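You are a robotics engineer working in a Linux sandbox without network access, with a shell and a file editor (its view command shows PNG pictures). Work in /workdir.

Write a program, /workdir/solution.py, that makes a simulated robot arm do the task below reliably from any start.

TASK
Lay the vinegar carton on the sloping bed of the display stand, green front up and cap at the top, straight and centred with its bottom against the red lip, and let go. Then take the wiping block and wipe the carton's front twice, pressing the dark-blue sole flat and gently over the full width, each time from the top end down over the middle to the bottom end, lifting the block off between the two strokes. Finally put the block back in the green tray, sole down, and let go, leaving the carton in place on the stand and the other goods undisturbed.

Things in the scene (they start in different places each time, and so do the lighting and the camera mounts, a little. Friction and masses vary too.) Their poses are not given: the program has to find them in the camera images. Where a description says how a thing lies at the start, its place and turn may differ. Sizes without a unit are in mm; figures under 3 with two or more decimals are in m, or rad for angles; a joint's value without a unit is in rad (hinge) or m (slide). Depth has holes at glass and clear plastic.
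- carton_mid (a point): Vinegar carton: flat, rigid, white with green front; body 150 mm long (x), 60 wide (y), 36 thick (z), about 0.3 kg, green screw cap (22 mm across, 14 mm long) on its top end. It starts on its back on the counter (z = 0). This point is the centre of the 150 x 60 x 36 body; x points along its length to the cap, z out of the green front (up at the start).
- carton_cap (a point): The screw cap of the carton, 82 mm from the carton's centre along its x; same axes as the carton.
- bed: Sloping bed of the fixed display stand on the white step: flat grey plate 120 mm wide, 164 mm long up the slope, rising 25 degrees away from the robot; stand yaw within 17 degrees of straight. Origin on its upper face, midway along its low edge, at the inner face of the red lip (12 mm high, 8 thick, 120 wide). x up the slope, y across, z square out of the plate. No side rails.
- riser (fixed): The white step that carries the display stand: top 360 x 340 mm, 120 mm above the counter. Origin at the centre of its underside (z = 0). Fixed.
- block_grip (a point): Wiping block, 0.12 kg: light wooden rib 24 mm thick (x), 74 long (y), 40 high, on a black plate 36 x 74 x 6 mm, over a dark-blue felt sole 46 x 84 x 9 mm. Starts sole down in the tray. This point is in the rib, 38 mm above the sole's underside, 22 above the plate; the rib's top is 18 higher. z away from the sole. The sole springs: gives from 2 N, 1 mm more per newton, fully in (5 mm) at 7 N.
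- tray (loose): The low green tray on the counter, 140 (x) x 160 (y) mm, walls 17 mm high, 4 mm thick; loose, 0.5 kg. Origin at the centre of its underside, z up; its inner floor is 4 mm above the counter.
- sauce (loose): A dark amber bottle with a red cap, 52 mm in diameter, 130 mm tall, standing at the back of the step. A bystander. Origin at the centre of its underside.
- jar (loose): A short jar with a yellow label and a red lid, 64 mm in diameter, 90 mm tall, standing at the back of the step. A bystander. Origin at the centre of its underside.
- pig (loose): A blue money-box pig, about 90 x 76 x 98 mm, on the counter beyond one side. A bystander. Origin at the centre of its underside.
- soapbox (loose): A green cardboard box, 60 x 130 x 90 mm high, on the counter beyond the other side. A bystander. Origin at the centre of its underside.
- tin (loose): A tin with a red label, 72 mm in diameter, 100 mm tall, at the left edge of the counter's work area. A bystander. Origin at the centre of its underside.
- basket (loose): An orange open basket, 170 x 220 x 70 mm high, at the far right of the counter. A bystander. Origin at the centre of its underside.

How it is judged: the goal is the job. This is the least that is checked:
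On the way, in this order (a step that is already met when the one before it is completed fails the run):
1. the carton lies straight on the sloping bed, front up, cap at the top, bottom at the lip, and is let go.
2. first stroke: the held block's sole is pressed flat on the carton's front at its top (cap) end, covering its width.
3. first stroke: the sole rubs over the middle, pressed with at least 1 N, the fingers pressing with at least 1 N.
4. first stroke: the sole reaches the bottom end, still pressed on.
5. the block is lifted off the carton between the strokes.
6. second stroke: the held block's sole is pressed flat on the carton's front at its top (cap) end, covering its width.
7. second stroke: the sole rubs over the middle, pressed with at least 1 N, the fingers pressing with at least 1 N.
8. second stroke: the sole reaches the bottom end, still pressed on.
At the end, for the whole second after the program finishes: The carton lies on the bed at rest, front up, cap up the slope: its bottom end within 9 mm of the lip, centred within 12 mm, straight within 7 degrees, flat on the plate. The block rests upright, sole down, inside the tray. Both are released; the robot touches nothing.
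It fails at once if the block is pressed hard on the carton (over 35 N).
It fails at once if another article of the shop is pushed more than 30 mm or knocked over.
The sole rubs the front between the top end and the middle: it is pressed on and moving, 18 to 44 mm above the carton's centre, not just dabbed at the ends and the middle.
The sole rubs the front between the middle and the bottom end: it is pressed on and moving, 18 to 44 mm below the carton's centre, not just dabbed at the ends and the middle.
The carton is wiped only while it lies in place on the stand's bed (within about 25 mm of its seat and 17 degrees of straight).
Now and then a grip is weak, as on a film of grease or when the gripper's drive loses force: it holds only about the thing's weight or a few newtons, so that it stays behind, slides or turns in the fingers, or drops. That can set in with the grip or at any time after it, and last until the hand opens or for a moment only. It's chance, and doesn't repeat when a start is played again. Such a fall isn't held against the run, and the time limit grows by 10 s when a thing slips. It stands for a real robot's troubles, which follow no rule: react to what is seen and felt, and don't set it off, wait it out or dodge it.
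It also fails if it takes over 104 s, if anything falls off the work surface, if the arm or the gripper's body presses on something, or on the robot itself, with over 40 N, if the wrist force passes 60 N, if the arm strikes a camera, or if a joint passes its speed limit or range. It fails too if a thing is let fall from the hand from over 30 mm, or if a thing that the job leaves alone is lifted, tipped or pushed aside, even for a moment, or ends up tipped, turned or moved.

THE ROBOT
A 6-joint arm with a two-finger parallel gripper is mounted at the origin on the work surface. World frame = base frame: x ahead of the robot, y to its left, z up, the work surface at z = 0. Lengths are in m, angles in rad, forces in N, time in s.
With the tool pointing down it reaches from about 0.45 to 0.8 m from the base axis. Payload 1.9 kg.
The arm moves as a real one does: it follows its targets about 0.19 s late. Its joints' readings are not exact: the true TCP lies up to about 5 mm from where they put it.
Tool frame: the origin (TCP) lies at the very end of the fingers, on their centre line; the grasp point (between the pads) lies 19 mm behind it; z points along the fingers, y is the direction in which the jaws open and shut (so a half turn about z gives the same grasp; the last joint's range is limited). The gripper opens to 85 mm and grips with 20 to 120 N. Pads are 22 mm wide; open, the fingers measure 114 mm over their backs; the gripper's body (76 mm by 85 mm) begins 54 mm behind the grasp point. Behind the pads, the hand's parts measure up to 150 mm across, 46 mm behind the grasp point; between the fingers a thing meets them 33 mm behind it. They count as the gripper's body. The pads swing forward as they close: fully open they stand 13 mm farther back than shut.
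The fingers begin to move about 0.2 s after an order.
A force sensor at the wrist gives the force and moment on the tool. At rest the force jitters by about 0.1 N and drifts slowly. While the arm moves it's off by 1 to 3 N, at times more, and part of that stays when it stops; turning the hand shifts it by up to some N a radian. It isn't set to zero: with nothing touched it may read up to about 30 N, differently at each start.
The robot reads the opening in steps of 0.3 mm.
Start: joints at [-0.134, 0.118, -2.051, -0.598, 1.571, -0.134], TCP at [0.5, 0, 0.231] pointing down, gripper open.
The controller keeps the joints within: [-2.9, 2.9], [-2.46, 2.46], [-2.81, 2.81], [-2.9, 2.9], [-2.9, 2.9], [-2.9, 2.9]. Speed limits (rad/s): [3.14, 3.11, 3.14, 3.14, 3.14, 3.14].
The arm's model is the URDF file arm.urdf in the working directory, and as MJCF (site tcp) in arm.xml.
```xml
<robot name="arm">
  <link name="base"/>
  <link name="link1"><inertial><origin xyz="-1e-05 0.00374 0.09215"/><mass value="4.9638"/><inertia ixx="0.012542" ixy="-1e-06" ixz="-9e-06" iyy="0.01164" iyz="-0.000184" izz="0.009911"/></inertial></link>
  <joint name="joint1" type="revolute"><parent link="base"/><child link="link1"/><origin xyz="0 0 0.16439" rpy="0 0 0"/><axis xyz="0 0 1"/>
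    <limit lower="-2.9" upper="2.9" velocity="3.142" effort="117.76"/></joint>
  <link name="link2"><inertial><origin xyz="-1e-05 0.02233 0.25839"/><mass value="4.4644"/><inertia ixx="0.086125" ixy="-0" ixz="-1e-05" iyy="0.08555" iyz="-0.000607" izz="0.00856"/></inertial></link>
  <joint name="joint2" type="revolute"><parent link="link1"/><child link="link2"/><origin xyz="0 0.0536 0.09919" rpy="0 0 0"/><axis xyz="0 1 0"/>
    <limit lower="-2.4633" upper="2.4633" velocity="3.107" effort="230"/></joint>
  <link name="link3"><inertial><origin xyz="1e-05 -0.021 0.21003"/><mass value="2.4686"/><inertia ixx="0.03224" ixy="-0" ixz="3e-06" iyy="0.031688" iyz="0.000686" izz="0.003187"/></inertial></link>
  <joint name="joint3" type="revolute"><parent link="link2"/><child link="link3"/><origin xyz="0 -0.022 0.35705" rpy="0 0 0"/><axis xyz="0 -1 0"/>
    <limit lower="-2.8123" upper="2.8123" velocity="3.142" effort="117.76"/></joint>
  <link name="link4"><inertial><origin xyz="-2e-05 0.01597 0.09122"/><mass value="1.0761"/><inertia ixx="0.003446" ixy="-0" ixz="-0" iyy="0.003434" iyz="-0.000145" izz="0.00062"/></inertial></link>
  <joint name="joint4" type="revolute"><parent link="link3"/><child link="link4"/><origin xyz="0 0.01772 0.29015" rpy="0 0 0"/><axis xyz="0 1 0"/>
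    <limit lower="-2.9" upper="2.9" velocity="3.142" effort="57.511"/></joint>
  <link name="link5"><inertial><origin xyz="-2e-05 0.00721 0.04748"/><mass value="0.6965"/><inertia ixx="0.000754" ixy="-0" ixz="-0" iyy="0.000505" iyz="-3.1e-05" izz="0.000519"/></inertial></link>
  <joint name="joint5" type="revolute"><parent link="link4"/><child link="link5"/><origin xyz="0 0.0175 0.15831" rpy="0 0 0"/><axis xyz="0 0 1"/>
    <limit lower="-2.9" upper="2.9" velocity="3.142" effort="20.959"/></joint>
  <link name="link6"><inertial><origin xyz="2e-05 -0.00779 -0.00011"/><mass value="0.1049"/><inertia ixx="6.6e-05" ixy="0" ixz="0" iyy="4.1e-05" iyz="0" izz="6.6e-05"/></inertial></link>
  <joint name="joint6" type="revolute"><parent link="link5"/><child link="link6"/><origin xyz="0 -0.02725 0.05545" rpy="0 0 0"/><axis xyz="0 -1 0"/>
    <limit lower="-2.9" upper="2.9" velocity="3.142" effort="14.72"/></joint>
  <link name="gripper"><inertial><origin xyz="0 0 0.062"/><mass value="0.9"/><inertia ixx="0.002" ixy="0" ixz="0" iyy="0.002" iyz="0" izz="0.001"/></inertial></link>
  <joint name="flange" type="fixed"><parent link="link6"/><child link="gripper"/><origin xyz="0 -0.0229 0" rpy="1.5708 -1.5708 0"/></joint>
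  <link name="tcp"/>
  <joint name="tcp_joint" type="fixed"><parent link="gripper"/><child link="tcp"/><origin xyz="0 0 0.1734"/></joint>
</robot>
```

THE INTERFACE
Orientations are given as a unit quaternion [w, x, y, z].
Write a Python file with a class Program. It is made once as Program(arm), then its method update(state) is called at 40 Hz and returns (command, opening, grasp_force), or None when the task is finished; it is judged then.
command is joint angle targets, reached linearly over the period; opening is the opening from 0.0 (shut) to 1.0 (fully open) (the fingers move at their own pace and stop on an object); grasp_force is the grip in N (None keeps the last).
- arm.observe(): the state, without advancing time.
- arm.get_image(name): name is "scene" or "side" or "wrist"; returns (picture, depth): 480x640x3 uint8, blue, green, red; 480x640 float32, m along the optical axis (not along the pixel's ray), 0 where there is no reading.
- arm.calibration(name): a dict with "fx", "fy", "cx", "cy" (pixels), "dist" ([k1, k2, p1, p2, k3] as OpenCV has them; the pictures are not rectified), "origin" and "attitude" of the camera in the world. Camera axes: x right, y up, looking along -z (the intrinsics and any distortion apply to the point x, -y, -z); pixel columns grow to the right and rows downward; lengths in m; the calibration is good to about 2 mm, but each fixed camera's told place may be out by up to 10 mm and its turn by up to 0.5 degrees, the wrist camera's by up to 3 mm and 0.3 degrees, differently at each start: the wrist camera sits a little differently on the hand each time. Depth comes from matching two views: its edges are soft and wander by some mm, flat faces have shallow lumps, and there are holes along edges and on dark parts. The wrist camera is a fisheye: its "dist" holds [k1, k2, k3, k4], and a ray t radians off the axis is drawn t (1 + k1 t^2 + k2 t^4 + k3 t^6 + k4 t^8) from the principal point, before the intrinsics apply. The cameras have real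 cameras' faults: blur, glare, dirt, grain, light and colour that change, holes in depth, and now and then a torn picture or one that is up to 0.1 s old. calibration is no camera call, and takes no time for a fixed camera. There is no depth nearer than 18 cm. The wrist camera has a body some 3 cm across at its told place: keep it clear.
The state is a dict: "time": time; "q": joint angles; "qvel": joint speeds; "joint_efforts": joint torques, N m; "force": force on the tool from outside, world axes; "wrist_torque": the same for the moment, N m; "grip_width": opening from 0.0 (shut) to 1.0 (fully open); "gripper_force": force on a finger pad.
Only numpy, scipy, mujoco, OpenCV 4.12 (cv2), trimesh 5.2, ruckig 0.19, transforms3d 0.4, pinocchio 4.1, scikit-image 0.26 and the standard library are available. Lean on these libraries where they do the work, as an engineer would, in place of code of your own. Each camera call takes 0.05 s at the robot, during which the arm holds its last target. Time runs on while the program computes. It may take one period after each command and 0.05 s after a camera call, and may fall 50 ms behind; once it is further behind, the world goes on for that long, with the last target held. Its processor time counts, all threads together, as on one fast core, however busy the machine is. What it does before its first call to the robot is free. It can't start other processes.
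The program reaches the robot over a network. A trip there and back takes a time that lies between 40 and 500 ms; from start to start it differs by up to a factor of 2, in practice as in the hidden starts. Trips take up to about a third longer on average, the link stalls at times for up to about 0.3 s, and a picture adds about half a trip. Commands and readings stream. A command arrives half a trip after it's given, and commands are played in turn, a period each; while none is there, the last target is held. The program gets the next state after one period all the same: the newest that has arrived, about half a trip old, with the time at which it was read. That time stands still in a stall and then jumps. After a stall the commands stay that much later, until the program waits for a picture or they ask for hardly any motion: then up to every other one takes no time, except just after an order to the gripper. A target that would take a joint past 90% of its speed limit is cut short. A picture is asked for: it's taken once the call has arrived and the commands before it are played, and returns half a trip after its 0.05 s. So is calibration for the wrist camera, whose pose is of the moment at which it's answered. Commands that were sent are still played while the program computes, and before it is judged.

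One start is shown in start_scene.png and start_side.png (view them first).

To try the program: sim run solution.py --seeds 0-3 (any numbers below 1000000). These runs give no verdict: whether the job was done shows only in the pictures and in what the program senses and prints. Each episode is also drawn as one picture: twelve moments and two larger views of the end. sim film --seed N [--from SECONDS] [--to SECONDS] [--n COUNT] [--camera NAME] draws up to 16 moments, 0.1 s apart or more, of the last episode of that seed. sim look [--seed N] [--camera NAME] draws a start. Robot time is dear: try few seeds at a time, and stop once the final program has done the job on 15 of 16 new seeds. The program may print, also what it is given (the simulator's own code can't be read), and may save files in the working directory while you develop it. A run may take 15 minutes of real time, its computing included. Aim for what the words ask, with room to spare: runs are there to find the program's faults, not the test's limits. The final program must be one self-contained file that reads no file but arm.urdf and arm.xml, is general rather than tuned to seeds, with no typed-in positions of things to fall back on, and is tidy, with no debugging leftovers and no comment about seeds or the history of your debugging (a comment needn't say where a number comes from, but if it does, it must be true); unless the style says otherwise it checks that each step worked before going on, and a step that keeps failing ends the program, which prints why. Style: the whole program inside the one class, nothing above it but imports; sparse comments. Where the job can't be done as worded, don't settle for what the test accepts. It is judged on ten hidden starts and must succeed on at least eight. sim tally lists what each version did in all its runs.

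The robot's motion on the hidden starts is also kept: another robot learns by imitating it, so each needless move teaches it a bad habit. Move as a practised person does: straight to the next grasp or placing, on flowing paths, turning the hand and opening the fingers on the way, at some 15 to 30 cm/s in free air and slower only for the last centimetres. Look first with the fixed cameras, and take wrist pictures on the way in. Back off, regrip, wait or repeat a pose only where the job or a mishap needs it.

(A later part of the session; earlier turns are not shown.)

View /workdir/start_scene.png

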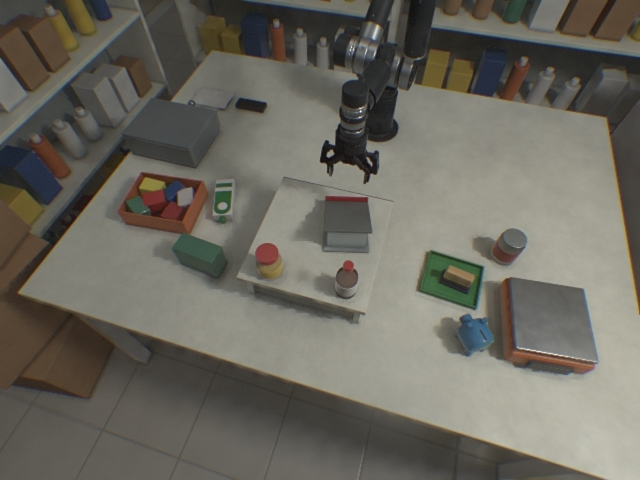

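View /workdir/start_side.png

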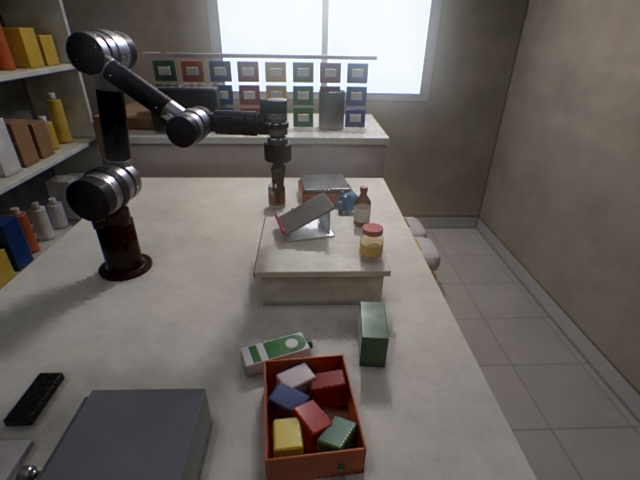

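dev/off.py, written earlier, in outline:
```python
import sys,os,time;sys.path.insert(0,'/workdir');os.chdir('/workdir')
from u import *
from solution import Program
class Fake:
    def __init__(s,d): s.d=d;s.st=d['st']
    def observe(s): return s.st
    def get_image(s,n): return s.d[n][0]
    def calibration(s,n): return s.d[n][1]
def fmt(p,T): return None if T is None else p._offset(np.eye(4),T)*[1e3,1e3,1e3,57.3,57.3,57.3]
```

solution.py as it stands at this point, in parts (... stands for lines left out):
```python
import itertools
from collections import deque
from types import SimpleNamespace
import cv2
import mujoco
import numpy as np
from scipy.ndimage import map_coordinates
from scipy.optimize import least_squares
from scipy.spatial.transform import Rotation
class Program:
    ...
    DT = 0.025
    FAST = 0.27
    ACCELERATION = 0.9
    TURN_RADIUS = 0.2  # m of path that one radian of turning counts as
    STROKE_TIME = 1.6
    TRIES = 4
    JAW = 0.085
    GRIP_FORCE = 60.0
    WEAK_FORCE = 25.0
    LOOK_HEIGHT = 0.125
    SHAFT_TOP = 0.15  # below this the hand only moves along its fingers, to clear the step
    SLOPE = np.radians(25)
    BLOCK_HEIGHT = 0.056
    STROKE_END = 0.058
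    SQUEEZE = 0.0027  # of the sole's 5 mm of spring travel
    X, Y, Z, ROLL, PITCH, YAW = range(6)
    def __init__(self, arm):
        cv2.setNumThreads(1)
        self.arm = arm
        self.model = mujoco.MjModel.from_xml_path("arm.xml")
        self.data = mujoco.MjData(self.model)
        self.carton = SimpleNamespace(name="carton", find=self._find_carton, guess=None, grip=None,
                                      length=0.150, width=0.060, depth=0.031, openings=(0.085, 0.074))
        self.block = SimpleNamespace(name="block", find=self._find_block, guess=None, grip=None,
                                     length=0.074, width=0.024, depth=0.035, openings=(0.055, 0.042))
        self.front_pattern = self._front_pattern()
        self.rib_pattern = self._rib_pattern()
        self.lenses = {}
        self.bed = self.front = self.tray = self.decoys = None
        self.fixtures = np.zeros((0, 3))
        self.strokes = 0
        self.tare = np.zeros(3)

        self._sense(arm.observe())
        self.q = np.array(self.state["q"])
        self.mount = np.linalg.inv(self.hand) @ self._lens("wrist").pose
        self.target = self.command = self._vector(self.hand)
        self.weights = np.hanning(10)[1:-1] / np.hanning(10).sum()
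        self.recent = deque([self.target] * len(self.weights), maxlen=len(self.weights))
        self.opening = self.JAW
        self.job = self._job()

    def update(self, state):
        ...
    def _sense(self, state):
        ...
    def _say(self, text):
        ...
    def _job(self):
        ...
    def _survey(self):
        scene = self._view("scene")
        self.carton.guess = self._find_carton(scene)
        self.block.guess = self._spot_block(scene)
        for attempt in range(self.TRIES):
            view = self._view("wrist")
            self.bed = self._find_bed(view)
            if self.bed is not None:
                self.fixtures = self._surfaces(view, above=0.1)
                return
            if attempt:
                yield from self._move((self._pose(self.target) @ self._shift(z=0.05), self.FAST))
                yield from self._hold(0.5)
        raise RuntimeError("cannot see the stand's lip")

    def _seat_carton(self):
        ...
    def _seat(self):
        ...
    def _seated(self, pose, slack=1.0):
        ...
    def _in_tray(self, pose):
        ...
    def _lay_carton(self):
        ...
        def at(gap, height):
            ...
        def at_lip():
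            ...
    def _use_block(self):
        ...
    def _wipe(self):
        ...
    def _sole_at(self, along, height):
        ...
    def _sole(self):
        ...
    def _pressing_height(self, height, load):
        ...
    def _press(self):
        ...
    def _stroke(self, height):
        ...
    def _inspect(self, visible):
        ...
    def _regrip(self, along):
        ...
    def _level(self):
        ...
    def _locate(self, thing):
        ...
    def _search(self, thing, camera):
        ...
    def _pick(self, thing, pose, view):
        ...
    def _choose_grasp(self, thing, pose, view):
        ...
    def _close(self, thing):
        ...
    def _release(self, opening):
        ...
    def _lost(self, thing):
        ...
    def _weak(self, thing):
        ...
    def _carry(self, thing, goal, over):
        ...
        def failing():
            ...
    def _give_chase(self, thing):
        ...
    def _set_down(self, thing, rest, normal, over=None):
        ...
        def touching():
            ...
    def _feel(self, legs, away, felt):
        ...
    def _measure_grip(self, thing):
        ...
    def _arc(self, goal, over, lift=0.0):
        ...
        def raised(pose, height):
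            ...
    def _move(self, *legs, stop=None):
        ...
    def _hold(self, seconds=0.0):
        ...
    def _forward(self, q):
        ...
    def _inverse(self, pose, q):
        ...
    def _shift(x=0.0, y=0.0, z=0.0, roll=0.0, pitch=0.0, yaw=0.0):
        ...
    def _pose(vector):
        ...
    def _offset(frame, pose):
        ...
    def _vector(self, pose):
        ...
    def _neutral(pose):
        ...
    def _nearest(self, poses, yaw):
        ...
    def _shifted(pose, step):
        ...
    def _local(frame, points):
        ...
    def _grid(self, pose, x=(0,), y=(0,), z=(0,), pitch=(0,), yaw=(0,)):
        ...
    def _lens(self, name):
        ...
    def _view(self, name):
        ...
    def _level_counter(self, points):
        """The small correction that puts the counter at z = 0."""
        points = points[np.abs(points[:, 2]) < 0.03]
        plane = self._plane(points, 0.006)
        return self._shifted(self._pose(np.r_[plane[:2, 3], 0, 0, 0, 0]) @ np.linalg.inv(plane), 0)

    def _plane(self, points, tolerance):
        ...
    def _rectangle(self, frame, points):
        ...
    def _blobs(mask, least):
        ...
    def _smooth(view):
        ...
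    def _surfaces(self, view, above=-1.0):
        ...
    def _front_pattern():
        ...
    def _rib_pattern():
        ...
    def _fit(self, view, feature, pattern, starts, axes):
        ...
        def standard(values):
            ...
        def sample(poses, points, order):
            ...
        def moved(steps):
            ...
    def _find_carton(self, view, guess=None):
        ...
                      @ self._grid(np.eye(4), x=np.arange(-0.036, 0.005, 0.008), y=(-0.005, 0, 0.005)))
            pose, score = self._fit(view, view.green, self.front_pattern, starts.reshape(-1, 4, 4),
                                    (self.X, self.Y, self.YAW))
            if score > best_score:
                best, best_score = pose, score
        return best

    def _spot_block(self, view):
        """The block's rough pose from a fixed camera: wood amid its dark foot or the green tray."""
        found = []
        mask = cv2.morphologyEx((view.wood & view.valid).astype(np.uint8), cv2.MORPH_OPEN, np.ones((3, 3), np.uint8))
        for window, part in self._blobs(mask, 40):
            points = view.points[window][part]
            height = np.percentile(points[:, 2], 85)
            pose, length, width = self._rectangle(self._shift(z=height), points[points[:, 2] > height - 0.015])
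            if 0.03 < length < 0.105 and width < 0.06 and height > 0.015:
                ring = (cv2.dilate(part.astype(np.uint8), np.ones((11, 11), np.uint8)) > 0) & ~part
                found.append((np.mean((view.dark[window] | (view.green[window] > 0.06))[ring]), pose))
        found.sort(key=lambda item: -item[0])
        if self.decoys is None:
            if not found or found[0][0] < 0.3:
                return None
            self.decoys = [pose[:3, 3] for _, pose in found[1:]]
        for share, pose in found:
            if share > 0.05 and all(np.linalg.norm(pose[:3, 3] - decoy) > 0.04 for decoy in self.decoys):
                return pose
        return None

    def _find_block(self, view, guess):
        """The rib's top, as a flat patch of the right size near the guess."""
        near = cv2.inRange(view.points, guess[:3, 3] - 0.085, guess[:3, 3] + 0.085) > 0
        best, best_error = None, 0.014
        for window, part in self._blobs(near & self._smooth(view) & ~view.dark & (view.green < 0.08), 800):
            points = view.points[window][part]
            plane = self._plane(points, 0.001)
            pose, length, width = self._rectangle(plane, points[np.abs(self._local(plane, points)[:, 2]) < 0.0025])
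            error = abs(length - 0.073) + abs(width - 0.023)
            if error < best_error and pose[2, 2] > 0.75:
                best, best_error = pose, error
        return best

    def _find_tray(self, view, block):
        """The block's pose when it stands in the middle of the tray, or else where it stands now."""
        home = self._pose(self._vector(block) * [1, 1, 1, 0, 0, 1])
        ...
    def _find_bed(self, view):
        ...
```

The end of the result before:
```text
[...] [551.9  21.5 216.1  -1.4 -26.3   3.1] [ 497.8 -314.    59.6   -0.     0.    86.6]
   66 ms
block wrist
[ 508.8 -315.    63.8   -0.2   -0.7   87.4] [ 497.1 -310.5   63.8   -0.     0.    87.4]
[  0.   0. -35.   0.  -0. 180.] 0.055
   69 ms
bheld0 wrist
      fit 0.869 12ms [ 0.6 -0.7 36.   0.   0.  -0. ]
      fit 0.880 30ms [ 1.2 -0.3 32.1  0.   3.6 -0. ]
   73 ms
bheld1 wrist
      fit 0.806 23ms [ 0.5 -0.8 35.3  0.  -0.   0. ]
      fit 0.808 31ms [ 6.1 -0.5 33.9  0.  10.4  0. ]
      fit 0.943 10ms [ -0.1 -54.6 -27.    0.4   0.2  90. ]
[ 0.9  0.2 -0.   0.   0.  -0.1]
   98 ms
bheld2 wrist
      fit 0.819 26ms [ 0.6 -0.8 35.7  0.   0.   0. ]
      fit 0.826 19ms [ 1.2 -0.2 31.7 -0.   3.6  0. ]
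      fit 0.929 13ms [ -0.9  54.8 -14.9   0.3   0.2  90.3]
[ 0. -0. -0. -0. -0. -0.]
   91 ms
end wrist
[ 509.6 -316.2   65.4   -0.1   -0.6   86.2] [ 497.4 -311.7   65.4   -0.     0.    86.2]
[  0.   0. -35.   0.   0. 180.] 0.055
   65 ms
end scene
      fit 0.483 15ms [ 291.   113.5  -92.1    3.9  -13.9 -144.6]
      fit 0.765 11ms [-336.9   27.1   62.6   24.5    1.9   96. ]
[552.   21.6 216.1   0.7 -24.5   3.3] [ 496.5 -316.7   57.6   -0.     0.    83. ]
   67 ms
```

```bash
cd /workdir/dev; cat > v7.py <<'E'
from off import *
D=load();out=[]
for k in (8,22,20,0):
    d=D[k];p=Program(Fake(d));v=p._view('scene')
    im=cv2.remap(d['scene'][0][0],*v.lens.maps,1);o=np.zeros_like(im);o[...,2]=255*v.wood;o[...,1]=255*(v.green>.06);o[...,0]=255*v.dark
    z=cv2.applyColorMap(np.clip(v.points[...,2]/.08*255,0,255).astype('u1'),cv2.COLORMAP_TURBO)
    s=np.s_[160:250,170:300] if k in(8,0) else np.s_[200:290,380:510]
    out.append(cv2.resize(np.hstack([im[s],o[s],z[s]]),None,fx=4,fy=4,interpolation=0))
cv2.imwrite('pics/a.png',np.vstack(out))
E
python v7.py
```

View /workdir/pics/a.png

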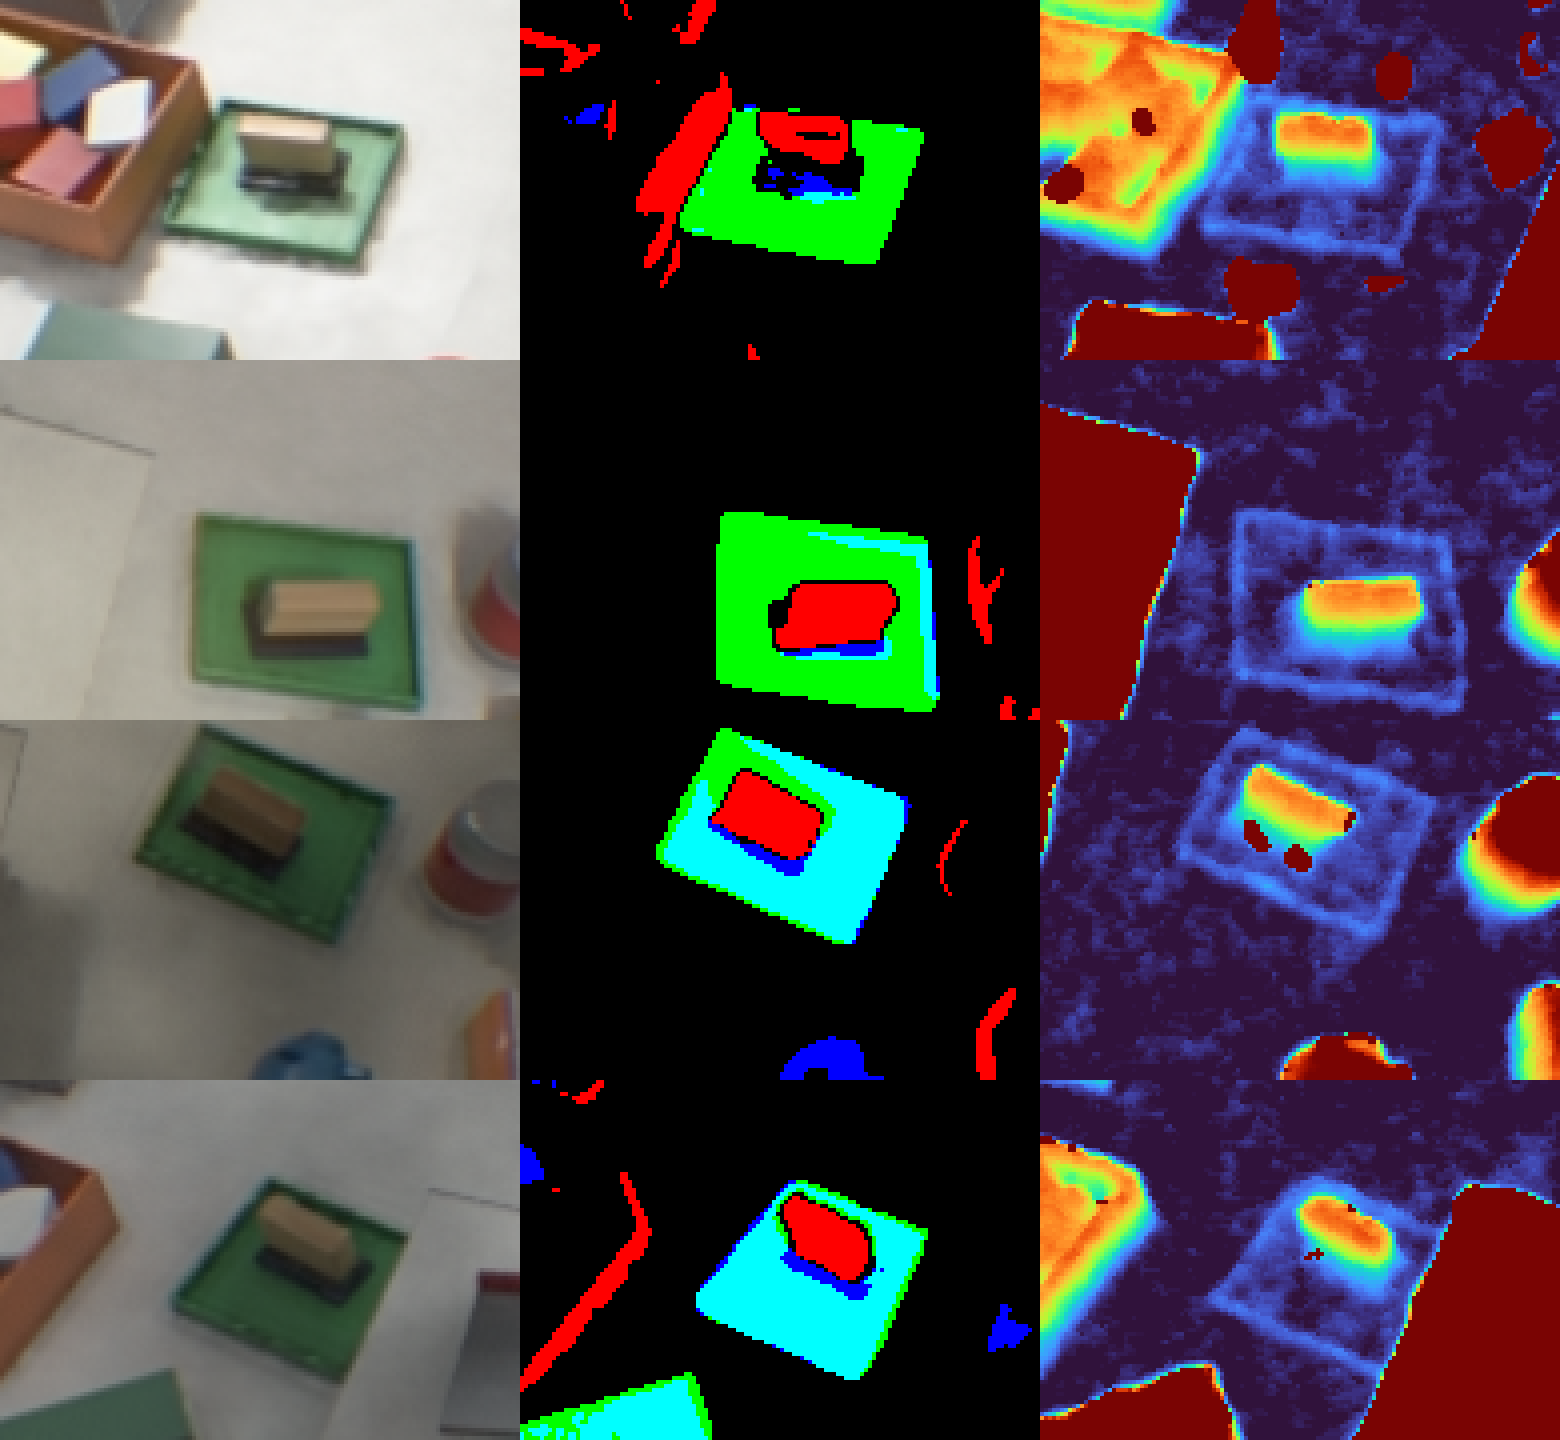

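```bash
cd /workdir; python - <<'E'
s=open('solution.py').read()
a=s.index("    def _spot_block(self, view):");b=s.index("    def _find_block(")
s=s[:a]+'''    def _spot_block(self, view):
        """The block's rough pose from a fixed camera: what stands in the tray, or else new wood elsewhere."""
        z = view.points[..., 2]
        raised = view.points[self._smooth(view) & (z > 0.046) & (z < 0.07) & (view.green < 0.06)]
        for window, part in self._blobs(view.valid & (z < 0.022) & (view.green > 0.05), 400):
            tray, length, width = self._rectangle(np.eye(4), view.points[window][part])
            inside = raised[np.all(np.abs(self._local(tray, raised)[:, :2]) < (0.07, 0.06), axis=1)]
            if 0.12 < length < 0.21 and 0.09 < width < 0.18 and len(inside) > 30:
                centre = np.median(inside, axis=0)
                along = np.linalg.eigh(np.cov(inside[:, :2].T))[1][:, 1]
                return self._shift(*centre[:2], 0.06, yaw=np.arctan2(along[1], along[0]))
        for pose in self._spot_wood(view):
            if all(np.linalg.norm(pose[:3, 3] - decoy[:3, 3]) > 0.04 for decoy in self.decoys):
                return pose
        return None

    def _spot_wood(self, view):
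        """Wood-coloured things of about the rib's size, those with most dark beside them first."""
        found, square = [], np.ones((3, 3), np.uint8)
        mask = cv2.morphologyEx(cv2.morphologyEx(view.wood.astype(np.uint8), cv2.MORPH_CLOSE, square),
                                cv2.MORPH_OPEN, square) & view.valid
        for window, part in self._blobs(mask, 40):
            points = view.points[window][part]
            height = np.percentile(points[:, 2], 85)
            pose, length, width = self._rectangle(self._shift(z=height), points[points[:, 2] > height - 0.015])
            ring = (cv2.dilate(part.astype(np.uint8), square, iterations=5) > 0) & ~part
            dark = np.mean(view.dark[window][ring])
            if 0.025 < length < 0.105 and width < 0.06 and height > 0.015 and dark > 0.02:
                found.append((dark, pose))
        return [pose for _, pose in sorted(found, key=lambda item: -item[0])]

'''+s[b:]
s=s.replace('''        self.block.guess = self._spot_block(scene)
''','''        self.block.guess = self._spot_block(scene)
        if self.block.guess is not None:
            self.decoys = [pose for pose in self._spot_wood(scene)
                           if np.linalg.norm(pose[:3, 3] - self.block.guess[:3, 3]) > 0.06]
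''').replace("self.bed = self.front = self.tray = self.decoys = None","self.bed = self.front = self.tray = None\n        self.decoys = []")
s=s.replace("return self._shifted(self._pose(np.r_[plane[:2, 3], 0, 0, 0, 0]) @ np.linalg.inv(plane), 0)","return self._shift(*plane[:2, 3]) @ np.linalg.inv(plane)")
open('solution.py','w').write(s)
E
cd dev; OMP_NUM_THREADS=1 python off.py | head -36 | cut -d']' -f2,3
cat > logged.py <<'E'
import sys,pickle,time,os,numpy as np
sys.path.insert(0,'/workdir')
import solution
class Arm:
    def __init__(s,a,o): s.a=a;s.o=o;s.cal={}
    def observe(s): return s.a.observe()
    def calibration(s,n): s.cal[n]=s.a.calibration(n);return s.cal[n]
    def get_image(s,n):
        r=s.a.get_image(n);pickle.dump(('pic',n,r,s.cal[n],s.a.observe(),s.o.where()),s.o.f);return r
class Program(solution.Program):
    def __init__(s,arm):
        s.name=f'/workdir/data/r_{time.time_ns()}.pkl';s.f=open(s.name,'wb',buffering=0);print(s.name)
        super().__init__(Arm(arm,s))
    def where(s):
        f=sys._getframe();o=[]
        while f: o.append(f.f_code.co_name);f=f.f_back
        return '/'.join(x for x in o[::-1] if x[0]=='_')
    def fault(s,tag,r): return r
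    def update(s,st):
        r=super().update(st);g=s.job;o=[]
        while g is not None and hasattr(g,'gi_code'): o.append(g.gi_code.co_name);g=g.gi_yieldfrom
        tag='/'.join(o[1:])
        pickle.dump(('log',dict(st,cmd=s.command,act=s._vector(s.hand),tag=tag,op=s.opening,tare=s.tare.copy())),s.f)
        return s.fault(tag,r)
    def v(s,a,b): return np.round(s._offset(a,b)*[1e3,1e3,1e3,57.3,57.3,57.3],1).tolist()
    def _seated(s,pose,slack=1.):
        if np.linalg.norm(pose[:3,3]-s._seat()[:3,3])<.1: print('       seat err',s.v(s._seat(),pose))
        return super()._seated(pose,slack)
    def _in_tray(s,pose): print('       tray err',s.v(s.tray,pose));return super()._in_tray(pose)
    def _choose_grasp(s,t,pose,view):
        r=super()._choose_grasp(t,pose,view);print('       grasp',t.name,s.v(np.eye(4),pose),s.v(pose,r[0]),r[1]);return r
    def _stroke(s,h):
        L=[];g=super()._stroke(h)
        try:
            while True: next(g);L.append(s._sole()[2]);yield
        except StopIteration as e:
            print('       stroke h %.1f load %.1f..%.1f mean %.1f'%(h*1e3,min(L),max(L),np.mean(L)),e.value);return e.value
E
cd ..; sim run dev/logged.py --seeds 4-7
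```

```text
 [ 517.  -293.    60.    74.4] 0 [582.5 -60.5 154.   11.4
 [ 504.5 -310.6   60.    86. ] 0 [506.9  17.6 155.4   4.2
 [ 521.1 -360.8   60.   102. ] 0 [566.7 -72.7 154.8  -0.5
 [516.8 324.9  60.   80.1] 0 [483.9 -27.4 153.  -10.6
 [473.  401.7  60.  127.6] 0 [535.6 -12.7 151.6  10.7
 [465.4 355.4  60.  102.8] 0 [544.1 -76.5 152.9  -2.7
 [518.3 278.   60.   94.3] 0 [565.6 -36.6 154.3 -16.2
 [ 533.1 -294.3   60.   119.6] 0 [570.7 111.3 156.2   6.5
 [ 491.  -365.9   60.    98.7] 0 [525.6  76.  154.5  -1.9
 [502.1 316.7  60.   75. ] 0 [516.9  30.5 155.4 -12.5
 [ 462.6 -367.5   60.    59.8] 0 [509.   18.9 152.7 -14.7
 [ 523.6 -329.1   60.   112.4] 0 [524.5   1.7 152.3   6.9
 [ 556.7 -298.2   60.    79.3] 0 [576.5  26.5 154.8   9.4
 [476.3 369.5  60.   83.1] 0 [482.   32.1 156.3   7.7
 [ 525.  -265.9   60.    84.6] 0 [570.9 -34.3 156.    5.9
 [534.2 250.9  60.   99.5] 0 [560.9 -90.3 155.3   4.2
 [558.7 250.6  60.  104. ] 0 [522.6 -51.7 155.4  13.2
 [ 500.  -358.7   60.    88.9] 0 [523.8 -87.2 155.4  -2.3
 [ 494.5 -375.    60.    95. ] 0 [544.9  93.1 155.    5.3
 [486.2 325.6  60.  109.3] 0 [529.8 -17.9 154.    9.6
 [454.5 292.2  60.   72. ] 0 [558.1 -42.7 155.5 -13.2
 [556.4 326.7  60.   97.4] 0 [476.8  44.4 154.4  -2.2
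 [514.2 334.8  60.  109.8] 0 [565.5 -56.5 153.9   7.8
 [ 477.  -326.8   60.    85.5] 0 [566.1  27.7 155.8 -10. 
 [ 492.  -324.4   60.    85.5] 0 [585.6  31.2 153.1  13.2
 [525.3 294.5  60.   73.3] 0 [ 536.7 -120.6  153.3   17.4
 [ 526.4 -333.9   60.    79.1] 0 [574.5  53.3 155.3   4.6
 [ 457.9 -396.    60.    66.8] 0 [559.2  52.  152.2 -16.4
 [532.8 329.   60.  103. ] 0 [515.2 -97.4 152.6  13. 
 [ 557.1 -367.    60.   107.9] 0 [556.9 -82.6 155.8  -3.2
 [ 532.  -349.5   60.   108.8] 0 [566.9  93.4 153.3  -5.6
 [ 524.6 -272.4   60.    91. ] 0 [498.7  79.9 153.9 -15.4
 [521.7 299.9  60.   79.8] 0 [578.4  -8.4 154.9  16.1
 [530.3 295.3  60.   71.8] 0 [553.1  30.2 153.7   9. 
 [510.6 281.4  60.  117.5] 0 [515.6 -21.8 154.1  13.4
 [ 540.5 -355.7   60.    63.7] 0 [548.9 -12.1 152.7  -1.2
seed 4: stopped at 114.01 s: out of time (114.01 s, 0.53 s of it while the program computed)
  peaks (forces smoothed over 0.04 s; joint_speed as a share of its limit): {'wrist_N': 25.41, 'joint_speed': 0.35}
  printed:
    /workdir/data/r_1799218418968000768.pkl
           grasp carton [502.2, -275.3, 36.3, -0.2, -0.2, 25.1] [0.0, 0.0, -31.0, -0.0, -0.0, -0.0] 0.074
           seat err [-0.8, 1.8, 0.6, -0.1, -0.1, -0.0]
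     11.5 s: carton seated
           grasp block [477.9, 409.1, 59.7, 0.5, -0.0, 127.5] [0.0, 0.0, -35.0, -0.0, -0.0, 180.0] 0.055
     19.9 s: the block has shifted in the fingers
           seat err [0.1, -2.7, 0.6, -0.1, -0.1, -0.0]
     22.0 s: gripping the block afresh
           stroke h -4.8 load 2.9..9.0 mean 4.7 True
           seat err [-3.2, -0.1, 0.6, -0.1, -0.1, 0.9]
     26.7 s: stroke 1 done
           stroke h -1.0 load 3.6..5.8 mean 4.8 True
     30.5 s: the block has shifted in the fingers
           seat err [-2.7, 0.4, 0.6, -0.1, -0.1, 0.2]
     30.5 s: that stroke does not count
     30.5 s: gripping the block afresh
           stroke h -0.2 load 3.2..5.7 mean 4.5 True
     35.5 s: the block has shifted in the fingers
           seat err [-2.4, 0.3, 0.6, -0.1, -0.1, 0.5]
     35.5 s: that stroke does not count
     35.5 s: gripping the block afresh
           stroke h -1.1 load 3.8..6.0 mean 4.8 True
     40.6 s: the block has shifted in the fingers
           seat err [-2.8, 0.3, 0.6, -0.1, -0.1, 0.3]
     40.6 s: that stroke does not count
     40.6 s: gripping the block afresh
           grasp block [473.0, 385.0, 61.5, 0.7, -0.4, 128.5] [0.0, 0.0, -35.0, -0.0, -0.0, 180.0] 0.055
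     52.3 s: the block has shifted in the fingers
           seat err [0.9, -2.1, 0.6, -0.1, -0.1, 0.0]
     54.5 s: gripping the block afresh
           stroke h -4.2 load 3.3..9.5 mean 4.8 True
     59.2 s: the block has shifted in the fingers
           seat err [-2.9, 0.2, 0.6, -0.1, -0.1, 0.6]
     59.2 s: that stroke does not count
     59.2 s: gripping the block afresh
           stroke h -0.4 load 4.4..6.2 mean 5.4 True
     64.0 s: the block has shifted in the fingers
           seat err [-2.9, 0.2, 0.6, -0.1, -0.1, 0.5]
     64.0 s: that stroke does not count
     64.0 s: gripping the block afresh
           stroke h -0.6 load 3.8..5.7 mean 4.9 True
     69.0 s: the block has shifted in the fingers
           seat err [-2.7, 0.2, 0.6, -0.1, -0.1, 0.5]
     69.0 s: that stroke does not count
     69.0 s: gripping the block afresh
           stroke h -0.4 load 3.5..5.8 mean 4.7 True
     74.1 s: the block has shifted in the fingers
           seat err [-2.6, 0.3, 0.6, -0.1, -0.1, 0.4]
     74.1 s: that stroke does not count
     74.1 s: gripping the block afresh
           grasp block [470.8, 388.6, 62.0, 0.4, -0.1, 127.3] [-0.0, 0.0, -35.0, 0.0, 0.0, 180.0] 0.055
     83.2 s: weak grip on the block, putting it back
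     83.9 s: the block has shifted in the fingers
           grasp block [471.0, 388.7, 61.9, 0.5, -0.2, 127.0] [-0.0, -0.0, -35.0, 0.0, 0.0, 180.0] 0.055
     93.4 s: the block has shifted in the fingers
           seat err [1.2, -3.7, 0.6, -0.1, -0.1, -0.1]
     95.5 s: gripping the block afresh
           stroke h -4.8 load 2.2..10.5 mean 4.9 True
    100.4 s: the block has shifted in the fingers
           seat err [-2.5, -0.2, 0.6, -0.1, -0.1, 0.6]
    100.4 s: that stroke does not count
    100.4 s: gripping the block afresh
           stroke h 0.8 load 3.5..6.5 mean 5.0 True
    105.4 s: the block has shifted in the fingers
           seat err [-2.7, 0.1, 0.6, -0.1, -0.1, 0.6]
    105.4 s: that stroke does not count
    105.4 s: gripping the block afresh
           stroke h -0.2 load 3.6..5.9 mean 4.9 True
    110.5 s: the block has shifted in the fingers
           seat err [-2.3, 0.3, 0.6, -0.1, -0.1, 0.4]
    110.5 s: that stroke does not count
    110.5 s: gripping the block afresh
seed 5: stopped at 114.01 s: out of time (114.01 s, 0.78 s of it while the program computed)
  peaks (forces smoothed over 0.04 s; joint_speed as a share of its limit): {'wrist_N': 39.66, 'joint_speed': 0.29}
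  printed:
    /workdir/data/r_1799218419158812107.pkl
           grasp carton [463.6, -330.6, 37.3, -0.2, -0.2, 7.1] [0.0, 0.0, -31.0, 0.0, 0.0, -0.0] 0.085
           seat err [-0.5, 2.2, 0.5, 0.1, -0.0, 0.3]
     12.7 s: carton seated
           grasp block [455.8, 371.0, 60.0, 0.1, -0.5, 99.6] [-0.0, -0.0, -35.0, -0.0, 0.0, 0.0] 0.055
           seat err [2.4, 3.3, 0.5, 0.1, -0.0, -0.1]
           stroke h -4.5 load 3.2..5.6 mean 4.6 True
     25.5 s: the block has shifted in the fingers
           seat err [-2.4, 5.3, 0.5, 0.1, -0.0, 0.0]
     25.5 s: that stroke does not count
     25.5 s: gripping the block afresh
           stroke h 0.0 load 3.5..6.0 mean 4.8 True
     30.8 s: the block has shifted in the fingers
           seat err [-2.4, 5.3, 0.5, 0.1, -0.0, 0.0]
     30.8 s: that stroke does not count
     30.8 s: gripping the block afresh
           stroke h -1.6 load 3.8..5.5 mean 4.8 True
     36.1 s: the block has shifted in the fingers
           seat err [-2.5, 5.2, 0.5, 0.1, -0.0, 0.0]
     36.1 s: that stroke does not count
     36.1 s: gripping the block afresh
           stroke h -0.4 load 3.7..6.1 mean 5.0 True
     41.3 s: the block has shifted in the fingers
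           seat err [-1.9, 5.3, 0.5, 0.1, -0.0, 0.1]
     41.3 s: that stroke does not count
     41.3 s: gripping the block afresh
           grasp block [462.1, 367.8, 62.9, 0.0, -0.0, 99.0] [0.0, 0.0, -35.0, -0.0, -0.0, 0.0] 0.055
     53.6 s: the block has shifted in the fingers
           seat err [3.0, 2.7, 0.5, 0.1, -0.0, -0.2]
     55.7 s: gripping the block afresh
           stroke h -4.4 load 3.6..7.3 mean 5.5 True
     60.4 s: the block has shifted in the fingers
           seat err [-2.6, 5.5, 0.5, 0.1, -0.0, 0.1]
     60.4 s: that stroke does not count
     60.4 s: gripping the block afresh
     64.7 s: gripping the block afresh
           stroke h -4.3 load 2.9..10.3 mean 5.5 True
     68.9 s: the block has shifted in the fingers
           seat err [-2.7, 5.5, 0.5, 0.1, -0.0, 0.1]
     68.9 s: that stroke does not count
     68.9 s: gripping the block afresh
           stroke h -1.2 load 3.7..5.7 mean 4.8 True
     74.2 s: the block has shifted in the fingers
           seat err [-2.2, 5.3, 0.5, 0.1, -0.0, 0.0]
     74.2 s: that stroke does not count
     74.2 s: gripping the block afresh
           stroke h -0.6 load 3.8..5.9 mean 5.0 True
     79.4 s: the block has shifted in the fingers
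           seat err [-2.4, 5.3, 0.5, 0.1, -0.0, -0.0]
     79.4 s: that stroke does not count
     79.4 s: gripping the block afresh
           grasp block [460.8, 370.2, 62.9, -0.1, -0.1, 99.6] [0.0, 0.0, -35.0, -0.0, 0.0, -0.0] 0.055
     92.0 s: the block has shifted in the fingers
           seat err [2.7, 3.1, 0.5, 0.1, -0.0, -0.1]
     94.1 s: gripping the block afresh
           stroke h -4.7 load 3.3..8.3 mean 5.4 True
     98.6 s: the block has shifted in the fingers
           seat err [-1.3, 5.5, 0.5, 0.1, -0.0, 0.1]
     98.6 s: that stroke does not count
     98.6 s: gripping the block afresh
           stroke h -0.1 load 3.7..6.2 mean 4.9 True
    103.8 s: the block has shifted in the fingers
           seat err [-2.1, 5.2, 0.5, 0.1, -0.0, 0.0]
    103.8 s: that stroke does not count
    103.8 s: gripping the block afresh
           stroke h -1.0 load 4.0..5.8 mean 4.9 True
    109.0 s: the block has shifted in the fingers
           seat err [-1.4, 5.4, 0.5, 0.1, -0.0, 0.1]
    109.0 s: that stroke does not count
    109.0 s: gripping the block afresh
           stroke h -0.8 load 3.6..5.5 mean 4.7 True
seed 6: ran (35.08 s, 0.21 s of it while the program computed)
  peaks (forces smoothed over 0.04 s; joint_speed as a share of its limit): {'wrist_N': 28.23, 'joint_speed': 0.33}
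  printed:
    /workdir/data/r_1799218419003423357.pkl
           grasp carton [514.6, 348.8, 39.8, 0.3, -0.2, -35.9] [0.0, 0.0, -31.0, -0.0, -0.0, 0.0] 0.085
           seat err [-0.5, -0.8, 0.4, 0.2, -0.0, -0.0]
     12.0 s: carton seated
           grasp block [523.9, -300.0, 64.1, 0.0, -0.1, 117.0] [0.0, 0.0, -35.0, 0.0, 0.0, 180.0] 0.055
           seat err [1.6, 1.4, 0.4, 0.2, -0.0, 0.2]
           stroke h -2.6 load 3.3..5.2 mean 4.5 True
           seat err [-0.2, 0.4, 0.4, 0.2, -0.0, 0.3]
     24.0 s: stroke 1 done
           stroke h -2.4 load 3.4..5.7 mean 4.5 True
           seat err [-0.8, 0.2, 0.4, 0.2, -0.0, 0.4]
     28.1 s: stroke 2 done
           tray err [0.5, 0.2, 1.7, -0.5, -0.0, 1.2]
     33.7 s: done: carton on the stand, wiped twice, block back in the tray
seed 7: ran (66.13 s, 0.21 s of it while the program computed)
  peaks (forces smoothed over 0.04 s; joint_speed as a share of its limit): {'wrist_N': 23.6, 'joint_speed': 0.33}
  printed:
    /workdir/data/r_1799218419110133945.pkl
           grasp carton [538.5, -271.7, 38.9, -0.1, -0.2, -6.3] [-0.0, -1.8, -30.6, 9.7, 0.0, -0.0] 0.085
           seat err [-0.3, -2.3, 0.6, 0.1, -0.2, 0.8]
     11.9 s: carton seated
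           grasp block [518.1, 274.7, 62.9, 0.1, -0.0, 93.7] [0.0, 0.0, -35.0, 0.0, -0.0, -0.0] 0.055
           seat err [3.2, -4.9, 0.6, 0.1, -0.2, 0.3]
           stroke h -3.3 load 3.3..5.9 mean 4.9 True
     23.9 s: the block has shifted in the fingers
           seat err [-2.6, -2.5, 0.6, 0.1, -0.2, 0.6]
     23.9 s: that stroke does not count
     23.9 s: gripping the block afresh
           stroke h -1.7 load 3.6..5.8 mean 4.8 True
     29.2 s: the block has shifted in the fingers
           seat err [-3.4, -2.5, 0.6, 0.1, -0.2, 0.5]
     29.2 s: that stroke does not count
     29.2 s: gripping the block afresh
           stroke h -1.8 load 3.8..6.3 mean 4.8 True
     34.5 s: the block has shifted in the fingers
           seat err [-3.0, -2.4, 0.6, 0.1, -0.2, 0.6]
     34.5 s: that stroke does not count
     34.5 s: gripping the block afresh
           stroke h -1.7 load 3.9..6.1 mean 5.0 True
     39.8 s: the block has shifted in the fingers
           seat err [-3.5, -2.6, 0.6, 0.1, -0.2, 0.6]
     39.8 s: that stroke does not count
     39.8 s: gripping the block afresh
           grasp block [494.8, 262.7, 64.6, -0.1, 0.1, 94.4] [0.0, 0.0, -35.0, 0.0, -0.0, -0.0] 0.055
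           seat err [4.4, -4.9, 0.6, 0.1, -0.2, 0.2]
           stroke h -1.3 load 3.8..6.0 mean 5.0 True
           seat err [-3.0, -2.6, 0.6, 0.1, -0.2, 0.6]
     55.0 s: stroke 1 done
           stroke h -1.3 load 3.8..6.0 mean 5.1 True
           seat err [-2.6, -2.6, 0.6, 0.1, -0.2, 0.6]
     59.2 s: stroke 2 done
           tray err [-0.2, 0.5, 2.1, 0.2, 0.0, -0.1]
     64.8 s: done: carton on the stand, wiped twice, block back in the tray
seed 4 drawn, picture: /workdir/pics/film_46_4.png
seed 5 drawn, picture: /workdir/pics/film_46_5.png
seed 6 drawn, picture: /workdir/pics/film_46_6.png
seed 7 drawn, picture: /workdir/pics/film_46_7.png
4 run
```

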